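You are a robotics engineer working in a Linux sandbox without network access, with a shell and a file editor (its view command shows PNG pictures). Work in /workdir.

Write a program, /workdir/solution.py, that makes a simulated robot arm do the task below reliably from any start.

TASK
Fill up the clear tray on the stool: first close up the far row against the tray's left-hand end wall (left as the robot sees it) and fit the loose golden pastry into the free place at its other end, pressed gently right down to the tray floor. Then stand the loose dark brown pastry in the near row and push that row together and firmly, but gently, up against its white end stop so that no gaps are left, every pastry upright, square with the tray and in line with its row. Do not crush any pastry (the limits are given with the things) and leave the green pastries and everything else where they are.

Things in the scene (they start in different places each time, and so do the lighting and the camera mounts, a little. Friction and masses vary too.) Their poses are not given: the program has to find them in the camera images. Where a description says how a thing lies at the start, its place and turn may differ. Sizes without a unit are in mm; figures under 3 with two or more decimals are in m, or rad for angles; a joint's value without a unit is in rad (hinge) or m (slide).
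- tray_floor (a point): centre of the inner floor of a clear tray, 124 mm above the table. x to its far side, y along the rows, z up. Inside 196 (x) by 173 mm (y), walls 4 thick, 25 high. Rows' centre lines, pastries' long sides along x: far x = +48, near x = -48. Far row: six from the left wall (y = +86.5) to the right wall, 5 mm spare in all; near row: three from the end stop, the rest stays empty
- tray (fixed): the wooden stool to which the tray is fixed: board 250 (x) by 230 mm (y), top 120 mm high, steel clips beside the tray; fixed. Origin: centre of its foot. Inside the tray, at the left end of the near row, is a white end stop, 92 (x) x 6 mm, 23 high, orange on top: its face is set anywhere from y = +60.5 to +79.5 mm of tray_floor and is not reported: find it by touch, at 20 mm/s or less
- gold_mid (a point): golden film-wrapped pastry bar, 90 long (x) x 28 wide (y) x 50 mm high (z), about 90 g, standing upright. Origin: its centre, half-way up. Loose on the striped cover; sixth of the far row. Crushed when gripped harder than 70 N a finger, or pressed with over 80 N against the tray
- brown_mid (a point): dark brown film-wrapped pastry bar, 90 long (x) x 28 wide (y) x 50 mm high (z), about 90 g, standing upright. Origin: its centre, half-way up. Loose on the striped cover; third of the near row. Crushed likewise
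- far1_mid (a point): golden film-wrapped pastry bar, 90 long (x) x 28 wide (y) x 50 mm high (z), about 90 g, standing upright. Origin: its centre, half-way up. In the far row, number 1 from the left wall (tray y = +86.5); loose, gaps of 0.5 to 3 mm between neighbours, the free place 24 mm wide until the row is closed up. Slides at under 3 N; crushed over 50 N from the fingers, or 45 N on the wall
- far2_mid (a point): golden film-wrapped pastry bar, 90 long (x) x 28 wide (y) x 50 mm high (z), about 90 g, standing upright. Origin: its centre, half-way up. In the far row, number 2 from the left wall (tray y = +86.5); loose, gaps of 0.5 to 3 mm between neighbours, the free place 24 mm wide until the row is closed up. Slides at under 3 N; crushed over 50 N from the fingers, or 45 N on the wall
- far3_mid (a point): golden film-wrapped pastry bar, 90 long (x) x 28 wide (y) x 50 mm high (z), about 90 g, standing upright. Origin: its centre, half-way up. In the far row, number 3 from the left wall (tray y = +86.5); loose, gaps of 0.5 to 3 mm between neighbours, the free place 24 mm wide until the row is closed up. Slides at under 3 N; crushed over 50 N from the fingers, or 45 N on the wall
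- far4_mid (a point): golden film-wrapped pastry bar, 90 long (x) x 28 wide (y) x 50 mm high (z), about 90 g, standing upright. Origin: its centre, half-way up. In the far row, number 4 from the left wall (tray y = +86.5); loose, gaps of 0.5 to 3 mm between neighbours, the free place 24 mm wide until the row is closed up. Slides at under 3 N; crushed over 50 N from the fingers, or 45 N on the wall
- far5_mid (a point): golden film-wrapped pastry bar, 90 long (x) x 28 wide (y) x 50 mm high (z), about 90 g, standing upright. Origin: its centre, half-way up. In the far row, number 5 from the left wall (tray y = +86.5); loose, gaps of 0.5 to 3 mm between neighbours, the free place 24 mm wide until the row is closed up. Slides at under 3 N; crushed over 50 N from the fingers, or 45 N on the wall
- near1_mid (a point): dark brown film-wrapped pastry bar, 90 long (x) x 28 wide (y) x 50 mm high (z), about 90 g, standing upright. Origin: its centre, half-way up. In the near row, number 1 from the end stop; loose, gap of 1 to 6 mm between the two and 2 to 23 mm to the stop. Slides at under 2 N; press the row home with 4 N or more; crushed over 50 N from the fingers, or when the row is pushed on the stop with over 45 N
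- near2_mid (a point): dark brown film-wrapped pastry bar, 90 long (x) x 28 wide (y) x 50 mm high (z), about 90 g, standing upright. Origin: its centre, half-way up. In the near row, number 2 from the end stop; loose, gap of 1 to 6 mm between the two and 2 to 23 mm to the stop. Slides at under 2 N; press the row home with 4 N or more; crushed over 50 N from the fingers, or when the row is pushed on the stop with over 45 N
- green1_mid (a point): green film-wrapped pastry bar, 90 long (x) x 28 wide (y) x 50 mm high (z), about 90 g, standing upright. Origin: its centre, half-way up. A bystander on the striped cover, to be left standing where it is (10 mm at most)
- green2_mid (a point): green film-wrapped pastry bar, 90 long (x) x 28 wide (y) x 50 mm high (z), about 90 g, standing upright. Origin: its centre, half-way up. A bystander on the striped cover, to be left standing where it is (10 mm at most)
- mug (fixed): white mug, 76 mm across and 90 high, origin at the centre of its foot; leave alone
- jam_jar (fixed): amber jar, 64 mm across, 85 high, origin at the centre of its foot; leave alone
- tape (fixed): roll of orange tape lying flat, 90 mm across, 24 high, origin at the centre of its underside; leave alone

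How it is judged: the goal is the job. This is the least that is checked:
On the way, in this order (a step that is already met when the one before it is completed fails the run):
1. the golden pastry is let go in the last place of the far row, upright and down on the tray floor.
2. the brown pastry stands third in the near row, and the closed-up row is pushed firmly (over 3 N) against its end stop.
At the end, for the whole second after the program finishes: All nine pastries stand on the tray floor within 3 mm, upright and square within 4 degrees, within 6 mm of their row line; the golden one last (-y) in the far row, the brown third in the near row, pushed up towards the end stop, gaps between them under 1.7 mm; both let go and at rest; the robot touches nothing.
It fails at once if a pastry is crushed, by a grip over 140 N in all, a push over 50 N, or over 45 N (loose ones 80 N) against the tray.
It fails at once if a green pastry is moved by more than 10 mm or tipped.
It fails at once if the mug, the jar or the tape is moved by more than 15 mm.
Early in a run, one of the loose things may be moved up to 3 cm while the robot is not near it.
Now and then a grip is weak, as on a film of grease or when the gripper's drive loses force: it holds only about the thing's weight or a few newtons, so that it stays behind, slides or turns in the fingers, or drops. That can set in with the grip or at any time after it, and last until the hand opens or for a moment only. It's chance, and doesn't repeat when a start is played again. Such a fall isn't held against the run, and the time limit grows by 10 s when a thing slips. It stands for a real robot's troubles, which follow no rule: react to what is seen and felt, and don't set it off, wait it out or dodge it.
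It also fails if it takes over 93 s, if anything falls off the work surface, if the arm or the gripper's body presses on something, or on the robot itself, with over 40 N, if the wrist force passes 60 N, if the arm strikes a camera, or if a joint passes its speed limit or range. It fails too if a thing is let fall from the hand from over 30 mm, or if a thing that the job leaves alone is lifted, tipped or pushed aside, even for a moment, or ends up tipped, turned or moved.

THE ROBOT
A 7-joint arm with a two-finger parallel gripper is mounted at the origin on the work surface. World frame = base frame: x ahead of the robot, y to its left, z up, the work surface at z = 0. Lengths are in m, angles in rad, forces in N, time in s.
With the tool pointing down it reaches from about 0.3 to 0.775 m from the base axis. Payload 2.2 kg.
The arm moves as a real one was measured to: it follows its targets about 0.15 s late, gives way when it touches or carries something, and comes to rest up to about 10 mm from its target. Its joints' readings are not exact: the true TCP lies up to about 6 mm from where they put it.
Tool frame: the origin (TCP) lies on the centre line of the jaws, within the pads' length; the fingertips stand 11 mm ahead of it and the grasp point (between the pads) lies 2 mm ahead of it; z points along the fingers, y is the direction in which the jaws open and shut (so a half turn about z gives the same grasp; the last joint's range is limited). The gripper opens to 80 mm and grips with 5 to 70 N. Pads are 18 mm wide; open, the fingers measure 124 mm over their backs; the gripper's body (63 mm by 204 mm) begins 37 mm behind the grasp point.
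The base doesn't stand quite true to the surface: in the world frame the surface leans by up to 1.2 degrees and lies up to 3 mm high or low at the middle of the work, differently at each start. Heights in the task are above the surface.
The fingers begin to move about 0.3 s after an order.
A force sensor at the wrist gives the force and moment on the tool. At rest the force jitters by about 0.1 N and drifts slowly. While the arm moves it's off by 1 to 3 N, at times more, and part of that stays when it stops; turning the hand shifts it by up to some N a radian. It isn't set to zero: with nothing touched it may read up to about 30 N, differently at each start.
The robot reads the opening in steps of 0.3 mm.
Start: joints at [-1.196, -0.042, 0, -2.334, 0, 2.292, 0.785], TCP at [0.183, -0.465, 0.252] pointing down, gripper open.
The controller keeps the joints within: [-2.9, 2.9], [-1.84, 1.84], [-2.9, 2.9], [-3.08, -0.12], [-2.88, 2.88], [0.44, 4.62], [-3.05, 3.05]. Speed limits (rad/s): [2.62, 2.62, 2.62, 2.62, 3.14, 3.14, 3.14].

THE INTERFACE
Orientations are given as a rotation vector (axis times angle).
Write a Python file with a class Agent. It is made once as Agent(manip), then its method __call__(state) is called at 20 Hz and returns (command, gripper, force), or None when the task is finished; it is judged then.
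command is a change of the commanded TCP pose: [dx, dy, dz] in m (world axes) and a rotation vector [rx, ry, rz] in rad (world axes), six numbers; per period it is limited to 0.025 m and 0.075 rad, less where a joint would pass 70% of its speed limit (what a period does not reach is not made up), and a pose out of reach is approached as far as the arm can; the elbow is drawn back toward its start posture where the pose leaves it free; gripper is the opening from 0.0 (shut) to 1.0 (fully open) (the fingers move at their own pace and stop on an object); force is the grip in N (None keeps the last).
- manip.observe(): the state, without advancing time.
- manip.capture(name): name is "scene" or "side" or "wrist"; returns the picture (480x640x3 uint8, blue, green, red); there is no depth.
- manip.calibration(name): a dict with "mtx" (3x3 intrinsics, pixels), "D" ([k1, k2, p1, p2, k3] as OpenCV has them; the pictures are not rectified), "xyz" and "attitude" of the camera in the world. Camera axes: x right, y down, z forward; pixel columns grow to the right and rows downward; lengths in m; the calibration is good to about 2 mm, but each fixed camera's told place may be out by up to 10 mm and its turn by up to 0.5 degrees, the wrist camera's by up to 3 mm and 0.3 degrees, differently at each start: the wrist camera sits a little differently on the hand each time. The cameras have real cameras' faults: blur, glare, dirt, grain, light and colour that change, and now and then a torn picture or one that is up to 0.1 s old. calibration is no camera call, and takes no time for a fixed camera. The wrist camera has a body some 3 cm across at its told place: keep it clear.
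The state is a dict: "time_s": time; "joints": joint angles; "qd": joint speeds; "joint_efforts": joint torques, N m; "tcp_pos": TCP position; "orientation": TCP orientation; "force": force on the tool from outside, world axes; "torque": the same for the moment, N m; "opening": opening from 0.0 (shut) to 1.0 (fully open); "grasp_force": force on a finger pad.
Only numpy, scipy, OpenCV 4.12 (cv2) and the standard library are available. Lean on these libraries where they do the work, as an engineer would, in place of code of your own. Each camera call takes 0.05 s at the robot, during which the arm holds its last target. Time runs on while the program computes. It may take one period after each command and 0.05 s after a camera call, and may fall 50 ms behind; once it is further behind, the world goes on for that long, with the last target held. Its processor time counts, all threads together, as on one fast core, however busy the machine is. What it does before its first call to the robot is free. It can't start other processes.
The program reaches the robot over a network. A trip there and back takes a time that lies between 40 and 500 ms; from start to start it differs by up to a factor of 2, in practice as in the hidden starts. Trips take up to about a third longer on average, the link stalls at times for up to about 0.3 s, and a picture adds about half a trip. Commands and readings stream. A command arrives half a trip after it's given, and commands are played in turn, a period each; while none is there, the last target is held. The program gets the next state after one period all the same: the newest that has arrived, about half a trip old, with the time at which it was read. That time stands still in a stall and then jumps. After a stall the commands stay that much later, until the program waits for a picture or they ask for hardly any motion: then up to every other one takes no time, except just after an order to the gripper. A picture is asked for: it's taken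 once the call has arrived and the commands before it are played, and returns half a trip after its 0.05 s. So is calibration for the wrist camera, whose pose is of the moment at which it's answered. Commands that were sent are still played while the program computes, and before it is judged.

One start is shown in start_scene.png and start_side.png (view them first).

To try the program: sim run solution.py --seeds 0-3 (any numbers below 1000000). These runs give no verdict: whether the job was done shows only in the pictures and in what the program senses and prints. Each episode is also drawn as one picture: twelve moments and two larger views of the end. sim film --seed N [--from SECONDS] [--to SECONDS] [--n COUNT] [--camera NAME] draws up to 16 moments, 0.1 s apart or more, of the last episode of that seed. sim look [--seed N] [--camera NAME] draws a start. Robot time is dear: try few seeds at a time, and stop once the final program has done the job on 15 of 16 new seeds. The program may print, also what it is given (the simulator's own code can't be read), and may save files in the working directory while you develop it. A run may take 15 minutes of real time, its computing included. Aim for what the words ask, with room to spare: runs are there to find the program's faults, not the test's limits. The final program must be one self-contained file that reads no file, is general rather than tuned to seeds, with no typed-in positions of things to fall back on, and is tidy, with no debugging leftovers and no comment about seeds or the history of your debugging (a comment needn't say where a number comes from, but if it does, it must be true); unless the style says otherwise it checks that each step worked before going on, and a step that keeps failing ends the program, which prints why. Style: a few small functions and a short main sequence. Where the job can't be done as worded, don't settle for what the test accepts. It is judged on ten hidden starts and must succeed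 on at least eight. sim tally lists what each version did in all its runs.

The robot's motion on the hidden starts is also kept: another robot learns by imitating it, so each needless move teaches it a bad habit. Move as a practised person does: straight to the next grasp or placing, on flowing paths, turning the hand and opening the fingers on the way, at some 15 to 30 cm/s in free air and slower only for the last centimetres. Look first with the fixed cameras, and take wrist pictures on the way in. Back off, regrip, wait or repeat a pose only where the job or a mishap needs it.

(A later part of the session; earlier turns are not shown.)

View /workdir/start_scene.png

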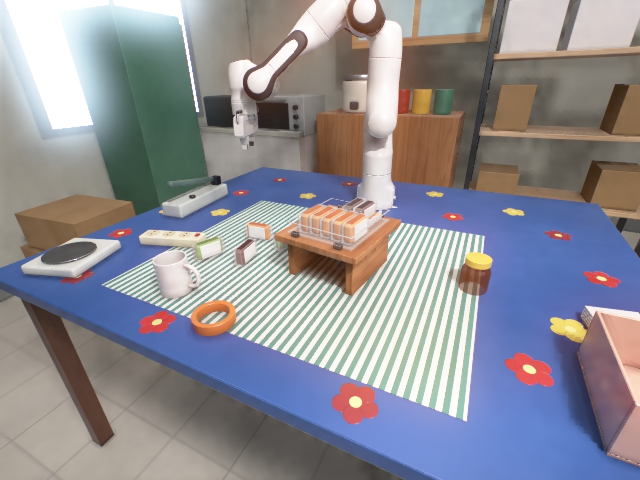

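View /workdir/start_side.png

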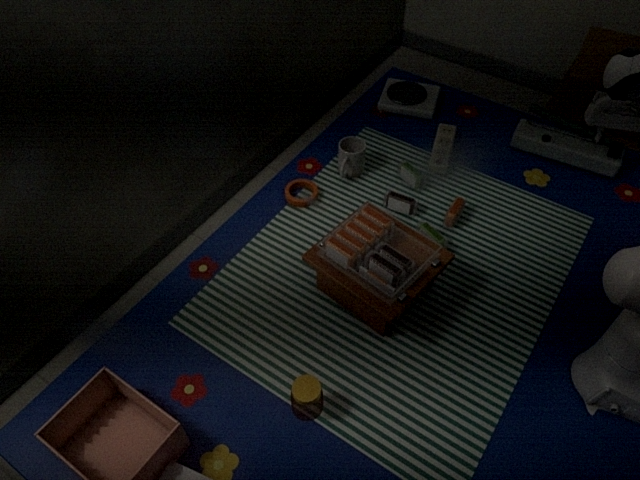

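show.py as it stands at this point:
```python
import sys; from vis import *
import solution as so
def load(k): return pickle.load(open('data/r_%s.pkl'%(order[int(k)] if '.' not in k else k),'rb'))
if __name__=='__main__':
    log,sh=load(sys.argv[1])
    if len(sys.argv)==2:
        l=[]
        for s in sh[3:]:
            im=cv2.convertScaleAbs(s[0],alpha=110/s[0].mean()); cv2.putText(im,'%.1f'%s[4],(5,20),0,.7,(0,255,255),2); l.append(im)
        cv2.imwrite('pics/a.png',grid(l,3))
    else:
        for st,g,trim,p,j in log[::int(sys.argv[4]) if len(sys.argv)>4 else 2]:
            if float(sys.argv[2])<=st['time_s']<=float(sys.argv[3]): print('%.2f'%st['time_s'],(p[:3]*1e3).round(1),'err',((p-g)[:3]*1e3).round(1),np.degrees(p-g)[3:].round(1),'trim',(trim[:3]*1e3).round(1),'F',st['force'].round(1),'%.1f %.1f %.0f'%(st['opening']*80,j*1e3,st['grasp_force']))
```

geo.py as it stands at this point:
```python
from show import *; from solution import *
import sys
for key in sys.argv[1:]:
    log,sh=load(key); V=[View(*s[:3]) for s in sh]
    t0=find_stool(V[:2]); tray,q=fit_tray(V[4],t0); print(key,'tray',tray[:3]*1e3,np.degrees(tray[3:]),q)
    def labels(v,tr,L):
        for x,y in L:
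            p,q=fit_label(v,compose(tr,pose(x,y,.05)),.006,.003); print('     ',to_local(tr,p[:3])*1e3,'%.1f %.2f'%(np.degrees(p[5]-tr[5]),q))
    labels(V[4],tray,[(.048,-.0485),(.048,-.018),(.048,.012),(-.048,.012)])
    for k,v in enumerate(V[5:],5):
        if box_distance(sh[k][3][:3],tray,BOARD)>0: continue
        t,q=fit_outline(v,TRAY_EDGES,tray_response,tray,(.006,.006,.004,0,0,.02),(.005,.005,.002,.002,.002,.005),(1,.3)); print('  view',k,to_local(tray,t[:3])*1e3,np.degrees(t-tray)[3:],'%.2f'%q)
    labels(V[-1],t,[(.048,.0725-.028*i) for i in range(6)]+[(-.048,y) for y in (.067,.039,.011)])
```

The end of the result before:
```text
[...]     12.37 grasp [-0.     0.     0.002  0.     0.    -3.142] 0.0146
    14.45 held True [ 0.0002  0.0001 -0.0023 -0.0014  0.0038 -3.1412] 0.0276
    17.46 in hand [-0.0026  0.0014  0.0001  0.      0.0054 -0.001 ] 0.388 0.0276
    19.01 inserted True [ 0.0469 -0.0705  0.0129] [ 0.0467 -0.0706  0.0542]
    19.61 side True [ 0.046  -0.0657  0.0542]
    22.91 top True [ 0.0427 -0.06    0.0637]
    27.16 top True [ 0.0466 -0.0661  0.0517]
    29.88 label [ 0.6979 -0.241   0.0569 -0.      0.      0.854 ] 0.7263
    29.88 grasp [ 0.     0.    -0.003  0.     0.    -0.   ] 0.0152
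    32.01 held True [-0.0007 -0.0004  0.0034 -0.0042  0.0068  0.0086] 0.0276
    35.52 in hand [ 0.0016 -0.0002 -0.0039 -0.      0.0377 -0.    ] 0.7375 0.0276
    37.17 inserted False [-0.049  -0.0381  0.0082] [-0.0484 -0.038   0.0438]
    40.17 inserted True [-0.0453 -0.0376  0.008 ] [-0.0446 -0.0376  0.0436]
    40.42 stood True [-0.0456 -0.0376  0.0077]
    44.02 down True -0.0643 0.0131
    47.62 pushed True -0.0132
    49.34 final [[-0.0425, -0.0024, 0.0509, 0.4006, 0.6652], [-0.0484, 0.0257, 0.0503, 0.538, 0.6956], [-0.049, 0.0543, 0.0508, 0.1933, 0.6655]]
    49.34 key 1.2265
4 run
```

```bash
cd /workdir; for k in 1 15 21; do python3 show.py $k; cp pics/a.png pics/s$k.png; done; python3 geo.py 0 1 21; python3 show.py 1 31 35 3; echo; python3 show.py 21 18.8 24 3;echo;  python3 show.py 21 36.5 41 3
```

View /workdir/pics/s1.png

View /workdir/pics/s21.png

View /workdir/pics/s15.png

```text
0 tray [562.58 257.21 129.21] [-0.37 -0.44 -8.39] 0.4054814797860605
31.07 [469.2 225.2 218.7] err [-2.2 -0.  12.5] [-0.1  0.3 -0. ] trim [1.4 0.5 4.8] F [ 3.3 -9.2 -7. ] 27.6 0.0 30
31.23 [470.  225.5 211.6] err [-2.2  0.2 11.9] [ 0.   0.4 -0.4] trim [1.5 0.4 4.9] F [ 3.  -8.9 -6.5] 27.6 0.0 30
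31.38 [471.5 225.5 205.6] err [-0.8  0.1 13.3] [ 0.1  0.3 -0.5] trim [1.5 0.3 4.9] F [ 3.  -9.1 -6.1] 27.6 0.0 30
31.52 [472.4 225.3 199.3] err [ 0.  -0.1 14.5] [ 0.2  0.2 -0.6] trim [1.5 0.3 4.9] F [ 3.2 -8.8 -7. ] 27.6 0.0 30
31.68 [473.1 225.2 193.6] err [ 0.7 -0.2 -1.2] [ 0.2  0.  -0.5] trim [1.4 0.4 5. ] F [ 2.6 -9.2 -0. ] 27.6 0.0 30
31.82 [473.5 225.4 193.4] err [ 1.1  0.  -4.5] [ 0.1 -0.1 -0.5] trim [1.1 0.4 5.3] F [ 1.9 -9.6 -1.2] 27.6 0.0 30
31.98 [473.6 225.7 193.9] err [  1.1   0.4 -10.6] [ 0.1 -0.2 -0.4] trim [0.7 0.3 5.6] F [ 2.5 -9.2 -5.8] 27.6 0.0 30
32.12 [473.  225.5 198.3] err [  0.6   0.2 -13.7] [-0.  -0.1 -0.4] trim [0.5 0.2 5.6] F [ 2.8 -9.4 -7.8] 27.6 0.0 30
32.27 [473.4 224.3 209.4] err [  1.   -0.9 -10.1] [-0.2 -0.1 -0.4] trim [0.3 0.4 5.6] F [ 2.7 -9.3 -6.6] 27.6 0.0 30
32.42 [473.5 222.8 217.9] err [ 1.1 -2.5 -6.6] [-0.4 -0.  -0. ] trim [-0.   0.9  5.4] F [ 2.8 -8.8 -7.2] 27.6 0.0 30
32.57 [473.2 222.9 223.8] err [ 0.9 -2.5  1.8] [-0.3  0.   0.2] trim [-0.3  1.5  5.2] F [ 3.  -9.3 -6.9] 27.6 0.0 30
32.73 [473.3 224.2 228. ] err [ 0.6 -1.3 12.7] [-0.2 -0.1  0.3] trim [-0.5  2.   4.5] F [ 3.  -9.2 -6. ] 27.6 0.0 30
32.88 [471.9 224.6 226. ] err [-1.9 -1.1 17.1] [-0.2  0.1  0.3] trim [-0.6  2.2  3.8] F [ 2.8 -9.  -5.3] 27.6 0.0 30
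33.02 [470.9 225.2 215.6] err [-4.  -0.7 12.9] [-0.2  0.1  0.4] trim [-0.2  2.3  3.8] F [ 2.2 -8.7 -6.5] 27.6 0.0 30
33.17 [472.1 225.9 206.6] err [-3.3 -0.  10.9] [-0.1  0.1  0.4] trim [0.3 2.3 3.9] F [ 2.6 -8.7 -6.9] 27.6 0.0 30
33.33 [473.9 225.8 200.5] err [-1.5 -0.1 12.3] [-0.   0.   0.3] trim [0.8 2.3 3.9] F [ 3.  -9.4 -6.1] 27.6 0.0 30
33.48 [475.  225.9 194.7] err [-0.3 -0.  14. ] [ 0.1 -0.1  0.1] trim [0.9 2.3 3.9] F [ 3.  -9.  -6.8] 27.6 0.0 30
33.62 [476.1 226.  191.7] err [ 0.7  0.1 16.8] [ 0.1 -0.2  0. ] trim [0.8 2.3 3.9] F [ 2.7 -9.5  1. ] 27.6 0.0 30
33.77 [477.4 226.2 189.3] err [ 2.   0.3 16.2] [ 0.2 -0.5 -0.1] trim [0.4 2.3 3.9] F [ 5.2 -9.   1.8] 27.6 0.0 30
33.92 [479.4 226.6 185.1] err [ 4.   0.6 12.1] [ 0.3 -0.8 -0.1] trim [-0.6  2.1  3.6] F [ 7.  -8.6  2.6] 27.6 0.0 30
34.08 [480.  226.7 183.3] err [ 4.6  0.8 10.3] [ 0.3 -0.9 -0.1] trim [-2.   1.9  2.1] F [ 7.8 -8.7  2.7] 27.6 0.0 30
34.23 [479.9 226.8 183.2] err [ 4.6  0.9 10.2] [ 0.3 -0.9 -0.1] trim [-3.3  1.6 -0.7] F [ 7.8 -9.   3.1] 27.6 0.0 30
34.38 [479.3 227.1 181.9] err [ 3.9  1.2 10.4] [ 0.2 -0.7 -0.1] trim [-4.6  1.3 -1.7] F [ 8.  -8.8  3.1] 27.6 0.0 30
34.52 [478.2 227.3 178.7] err [2.8 1.4 9.6] [ 0.1 -0.4  0. ] trim [-5.6  0.9 -1.7] F [ 8.9 -7.9  2.8] 27.6 0.0 30
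34.67 [477.8 227.3 176.9] err [ 2.5  1.4 -0. ] [ 0.1 -0.3  0. ] trim [-6.3  0.5 -1.7] F [ 6.6 -9.2  7.9] 27.6 34.0 30
34.83 [477.9 227.3 177.1] err [2.5 1.4 0.1] [ 0.1 -0.3  0. ] trim [-7.1  0.1 -1.7] F [ 6.3 -9.3  3.7] 27.6 34.0 30
34.98 [477.9 227.3 177. ] err [2.5 1.4 0.1] [ 0.1 -0.3  0. ] trim [-7.8 -0.4 -1.7] F [ 6.4 -9.2  4.5] 27.6 34.0 30

18.91 [529.6 175.9 196.3] err [-0.1 -0.9  4.4] [-0.2 -0.  -0.2] trim [0.8 1.8 4.4] F [-9.2  8.5 -2.6] 27.6 0.0 30
19.06 [529.6 175.8 192.4] err [-0.3 -2.2  0.5] [-0.2 -0.  -0.2] trim [0.8 1.9 4.4] F [-8.6  8.9 -1.8] 27.6 0.0 30
19.21 [529.5 176.1 192. ] err [-0.6 -3.7  0.1] [-0.3 -0.  -0.2] trim [0.9 1.9 4.4] F [-8.9  8.6 -2.1] 27.6 0.0 30
19.36 [529.1 177.1 191.9] err [-1.2 -4.4  0.1] [-0.3 -0.  -0.1] trim [1.  1.9 4.4] F [-9.2  8.6 -1.8] 27.6 0.0 30
19.51 [529.1 179.1 192.6] err [-1.4 -4.2  0.7] [-0.2 -0.  -0.1] trim [1.3 1.9 4.3] F [-9.   8.8 -2.1] 27.6 0.0 30
19.66 [529.4 180.4 193.1] err [-0.7 -0.   1.2] [-0.1 -0.1 -0.1] trim [1.5 1.9 3.9] F [-9.3  7.6 -2.1] 27.6 34.0 30
19.81 [529.6 180.2 192.9] err [-0.6 -0.2  1.1] [-0.2 -0.1 -0.1] trim [1.7 1.9 3.6] F [-8.9  8.3 -1.8] 27.6 34.0 30
19.96 [529.6 179.9 192.9] err [-0.5 -0.5  1. ] [-0.1 -0.1 -0.3] trim [1.8 2.  3.3] F [-8.9  8.4 -2.1] 27.9 34.0 8
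20.11 [530.  180.2 193.2] err [-0.2 -0.2  1.3] [-0.  -0.1 -0.4] trim [1.9 2.1 2.9] F [-9.   8.6 -1.2] 33.6 0.0 0
20.26 [530.  180.4 193.3] err [-0.2  0.   1.4] [-0.  -0.1 -0.5] trim [2.  2.1 2.5] F [-9.1  8.3 -1. ] 33.9 0.0 0
20.41 [529.9 180.5 193.1] err [-0.2  0.1  1.2] [-0.  -0.1 -0.5] trim [2.  2.1 2.1] F [-9.1  8.5 -1.2] 33.9 0.0 0
20.56 [529.9 180.3 192.9] err [-0.2 -0.1  1. ] [-0.1 -0.1 -0.5] trim [2.1 2.1 1.8] F [-9.8  8.3 -0.1] 27.6 34.0 30
20.71 [529.9 180.3 192.9] err [-0.2 -0.1  1. ] [-0.1 -0.1 -0.5] trim [2.2 2.1 1.5] F [-9.9  8.   0.6] 27.6 34.0 30
20.86 [530.  180.3 192.9] err [-0.2 -0.1  1. ] [-0.1 -0.1 -0.4] trim [2.2 2.1 1.2] F [-9.9  8.3  0.7] 27.6 34.0 10
21.01 [529.7 180.4 192. ] err [-0.5  0.  -0.1] [-0.1  0.  -0.3] trim [2.3 2.1 1.1] F [-8.9  8.7 -1.1] 33.6 34.0 0
21.16 [529.7 180.4 191.3] err [-0.5  0.  -3.9] [-0.1  0.1 -0.2] trim [2.5 2.1 1.2] F [-9.   8.6 -1.2] 33.9 34.0 0
21.31 [530.5 180.6 192. ] err [ 0.3  0.2 -8.8] [-0.   0.  -0.1] trim [2.5 2.1 1.3] F [-9.3  8.3 -1.3] 33.9 34.0 0
21.46 [532.7 181.3 195.8] err [ 2.5  0.9 -7.9] [ 0.3 -0.1  0. ] trim [2.  1.9 1.3] F [-9.3  9.  -1.5] 33.9 34.0 0
21.61 [533.3 181.3 202. ] err [ 3.1  0.9 -1.9] [0.6 0.  0.1] trim [1.1 1.6 1.3] F [-9.5  8.4 -0.8] 33.9 0.0 0
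21.76 [533.  181.1 204.9] err [2.8 0.7 1. ] [0.8 0.1 0.2] trim [0.2 1.4 1.1] F [-9.1  8.7 -0.8] 33.9 0.0 0
21.91 [532.5 181.3 205. ] err [2.3 0.9 1.1] [0.8 0.2 0.2] trim [-0.5  1.1  0.8] F [-9.   8.7 -1.1] 33.9 0.0 0
22.06 [531.9 181.  204.9] err [1.8 0.6 1. ] [0.7 0.3 0.2] trim [-1.1  0.8  0.5] F [-9.4  3.   1.3] 27.0 0.0 3
22.21 [531.7 175.2 206.4] err [ 1.5 -5.2  2.5] [ 0.4  0.7 -0.3] trim [-1.6  1.9 -0.1] F [-11.2   1.1   2.7] 12.8 0.0 5
22.36 [530.7 172.3 207.1] err [ 0.6 -8.1  4. ] [ 0.2  0.8 -0.5] trim [-1.9  4.2 -0.7] F [-8.1  7.5 -1. ] 1.2 0.0 0
22.51 [527.1 182.4 206.9] err [-3.1  2.   6.2] [0.2 0.8 0.6] trim [-1.3  4.7 -0.7] F [-9.5  8.6 -0.9] 0.6 0.0 0
22.66 [525.4 185.8 205.4] err [-4.8  5.5  7.1] [0.2 0.8 1. ] trim [ 0.   3.2 -0.7] F [-9.2  8.6 -0.5] 0.6 0.0 0
22.81 [526.6 186.5 202.9] err [-3.5  6.2  5.4] [0.5 0.2 1. ] trim [ 1.1  1.5 -0.7] F [-15.4   9.2   9.7] 0.6 0.0 6
22.96 [527.4 185.3 200.5] err [-2.8  4.9 -2.1] [ 0.6 -0.   0.8] trim [ 2.1 -0.2 -0.5] F [-9.1  8.7 -0.6] 0.6 34.0 0
23.11 [528.8 180.6 194. ] err [-1.3  0.2 -8.6] [ 0.5 -0.1  0.3] trim [ 2.6 -0.6  1.6] F [-8.9  8.2 -1.3] 0.6 34.0 0
23.26 [530.7 180.  195.4] err [ 0.6 -0.3 -7.1] [ 0.6 -0.3  0.2] trim [ 2.7 -0.5  4. ] F [-9.5  8.8 -1. ] 0.6 34.0 0
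23.41 [532.5 180.9 197.3] err [ 2.3  0.5 -5.3] [ 0.7 -0.5  0.1] trim [ 2.1 -0.6  5.7] F [-9.   8.6 -1.2] 11.9 34.0 0
23.56 [533.4 181.8 198.4] err [ 3.3  1.4 -4.2] [ 0.8 -0.6  0. ] trim [ 1.2 -0.9  7.1] F [-9.   8.6 -1. ] 26.7 34.0 0
23.71 [533.9 182.2 199.1] err [ 3.8  1.8 -3.8] [ 0.7 -0.8 -0. ] trim [ 0.1 -1.4  8.2] F [-9.2  8.5 -1.2] 33.6 34.0 0
23.86 [534.2 182.2 199.8] err [ 4.   1.9 -6.1] [ 0.7 -0.9 -0. ] trim [-1.  -2.   9.1] F [-9.1  8.9 -1.2] 33.9 34.0 0

36.62 [439.9 218.7 207.3] err [ 0.7 -0.8 13.5] [ 0.2  0.2 -0.2] trim [1.  1.6 5. ] F [-9.2  8.8 -1.5] 27.6 0.0 30
36.77 [440.  218.4 200.3] err [ 0.8 -1.1 14.1] [ 0.3  0.2 -0.2] trim [0.8 1.9 5. ] F [-9.1  8.  -2.1] 27.6 0.0 30
36.92 [439.4 218.7 192.7] err [ 0.2 -0.7 12.9] [ 0.4  0.2 -0.2] trim [0.7 2.2 4.9] F [-8.7  8.5 -2. ] 27.6 0.0 30
37.08 [439.  219.2 185.3] err [-0.3 -0.2  8.2] [ 0.4  0.3 -0.2] trim [0.7 2.3 4.9] F [-9.1  8.8 -1.9] 27.6 0.0 30
37.23 [439.6 219.7 182.4] err [ 0.4  0.3 -0.1] [ 0.4  0.  -0.2] trim [0.7 2.3 4.9] F [-10.4   8.6   3.3] 27.6 0.0 30
37.38 [439.6 219.8 182.4] err [ 0.4  0.4 -3.1] [ 0.4 -0.  -0.2] trim [0.6 2.1 4.8] F [-9.9  8.3  2.3] 27.6 0.0 30
37.52 [439.9 219.9 182.8] err [ 0.7  0.4 -9.4] [ 0.4 -0.1 -0.1] trim [0.4 2.  4.8] F [-9.   8.2 -1.1] 27.6 0.0 30
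37.67 [439.4 219.5 187.1] err [  0.2  -0.1 -12.6] [ 0.2  0.1 -0.1] trim [0.3 1.9 4.8] F [-8.8  8.6 -2.8] 27.6 0.0 30
37.83 [440.3 219.2 197.6] err [ 1.1 -0.5 -9.6] [ 0.   0.1 -0.2] trim [0.1 2.  4.8] F [-9.2  8.5 -1.7] 27.6 0.0 30
37.98 [440.2 218.7 205.8] err [ 1.1 -1.  -8.9] [-0.1  0.1 -0.2] trim [-0.2  2.2  4.5] F [-9.6  8.3 -1.8] 27.6 0.0 30
38.12 [439.8 219.  212.4] err [ 0.7 -0.8 -9.8] [-0.2  0.1 -0.1] trim [-0.4  2.4  4.4] F [-9.2  8.3 -2.2] 27.6 0.0 30
38.27 [439.6 219.4 219.4] err [ 0.5 -0.4 -8.6] [-0.3  0.   0. ] trim [-0.6  2.5  4.4] F [-9.1  8.4 -1.9] 27.6 0.0 30
38.42 [439.6 219.6 226.7] err [ 0.5 -0.2  0.4] [-0.3 -0.1  0.1] trim [-0.7  2.6  4.4] F [-9.   8.4 -1.5] 27.6 0.0 30
38.58 [439.8 219.7 231.2] err [ 0.4  0.1 11.6] [-0.2 -0.2  0.1] trim [-0.9  2.6  3.8] F [-9.2  8.6 -1.1] 27.6 0.0 30
38.73 [438.6 219.1 229.2] err [-1.8 -0.4 15.9] [-0.3 -0.1  0.1] trim [-0.9  2.7  3.2] F [-9.5  8.1 -1.1] 27.6 0.0 30
38.88 [437.8 218.8 218.8] err [-3.9 -0.5 11.7] [-0.2 -0.   0.1] trim [-0.6  2.9  3.3] F [-10.    8.6  -1.8] 27.6 0.0 30
39.02 [439.5 218.7 209.6] err [-2.7 -0.5  9.5] [-0.2  0.   0. ] trim [-0.1  3.1  3.4] F [-9.1  9.1 -2. ] 27.6 0.0 30
39.17 [441.6 218.1 203.9] err [-0.6 -1.  11.3] [-0.1 -0.  -0.1] trim [0.1 3.4 3.4] F [-9.3  8.8 -1.5] 27.6 0.0 30
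39.33 [442.5 218.2 197.9] err [ 0.3 -0.9 12.7] [ 0.  -0.1 -0.2] trim [0.1 3.7 3.4] F [-9.3  8.6 -1.9] 27.6 0.0 30
39.48 [442.3 218.5 190.2] err [ 0.1 -0.5 11.1] [ 0.1 -0.  -0.1] trim [0.  3.9 3.4] F [-9.5  8.7 -1.7] 27.6 0.0 30
39.62 [442.2 218.8 182.7] err [-0.  -0.2  5.7] [ 0.1  0.1 -0.1] trim [0.  4.  3.4] F [-10.3   8.1   1.3] 27.6 0.0 30
39.77 [443.1 219.5 182.1] err [0.9 0.5 5.1] [ 0.3 -0.2 -0.1] trim [-0.2  3.9  3.4] F [-10.    8.4   3.6] 27.6 0.0 30
39.92 [443.  219.5 182. ] err [0.8 0.5 5.1] [ 0.2 -0.2 -0.1] trim [-0.4  3.7  3.3] F [-9.9  8.4  3.5] 27.6 0.0 30
40.08 [443.  219.5 182. ] err [0.8 0.5 5. ] [ 0.2 -0.2 -0.1] trim [-0.7  3.6  2.1] F [-9.5  8.4  3.6] 27.6 0.0 30
40.23 [442.9 219.5 181.9] err [0.7 0.5 6.5] [ 0.2 -0.2 -0. ] trim [-0.9  3.4  1.6] F [-9.3  8.5  4. ] 27.6 0.0 30
40.38 [442.8 219.5 181.8] err [0.6 0.6 8.8] [ 0.2 -0.2 -0. ] trim [-1.1  3.3  1.6] F [-10.2   8.3   5.9] 27.6 0.0 30
40.52 [442.6 219.6 181.5] err [ 0.4  0.5 -0.1] [ 0.2 -0.2 -0. ] trim [-1.2  3.2  1.7] F [-10.9   8.2   8.4] 27.6 34.0 30
40.67 [442.9 219.6 181.8] err [0.7 0.5 0.1] [ 0.2 -0.2 -0. ] trim [-1.4  3.   1.7] F [-11.3   7.9   6.6] 27.6 34.0 30
40.83 [442.5 219.5 181.3] err [ 0.3  0.4 -0.4] [ 0.2 -0.2 -0. ] trim [-1.6  2.8  1.7] F [-9.3  8.5 -0.9] 30.3 34.0 0
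40.98 [441.5 218.7 179.6] err [-0.7 -0.4 -4. ] [ 0.   0.  -0.1] trim [-1.4  2.9  2.2] F [-9.2  8.5 -1.2] 33.9 40.0 0
Traceback (most recent call last):
  File "/workdir/geo.py", line 9, in <module>
    labels(V[4],tray,[(.048,-.0485),(.048,-.018),(.048,.012),(-.048,.012)])
    ~~~~~~^^^^^^^^^^^^^^^^^^^^^^^^^^^^^^^^^^^^^^^^^^^^^^^^^^^^^^^^^^^^^^^^^
  File "/workdir/geo.py", line 8, in labels
    p,q=fit_label(v,compose(tr,pose(x,y,.05)),.006,.003); print('     ',to_local(tr,p[:3])*1e3,'%.1f %.2f'%(np.degrees(p[5]-tr[5]),q))
        ~~~~~~~~~^^^^^^^^^^^^^^^^^^^^^^^^^^^^^^^^^^^^^^^
  File "/workdir/solution.py", line 289, in fit_label
    return fit_outline(view, LABEL_EDGES, label_response, guess, span=(*reach, 2.5 * height, 0, 0, 0.15),
                                                                      ^^^^^^^^^^^^^^^^^^^^^^^^^^^^^^^^^^
TypeError: Value after * must be an iterable, not float
```

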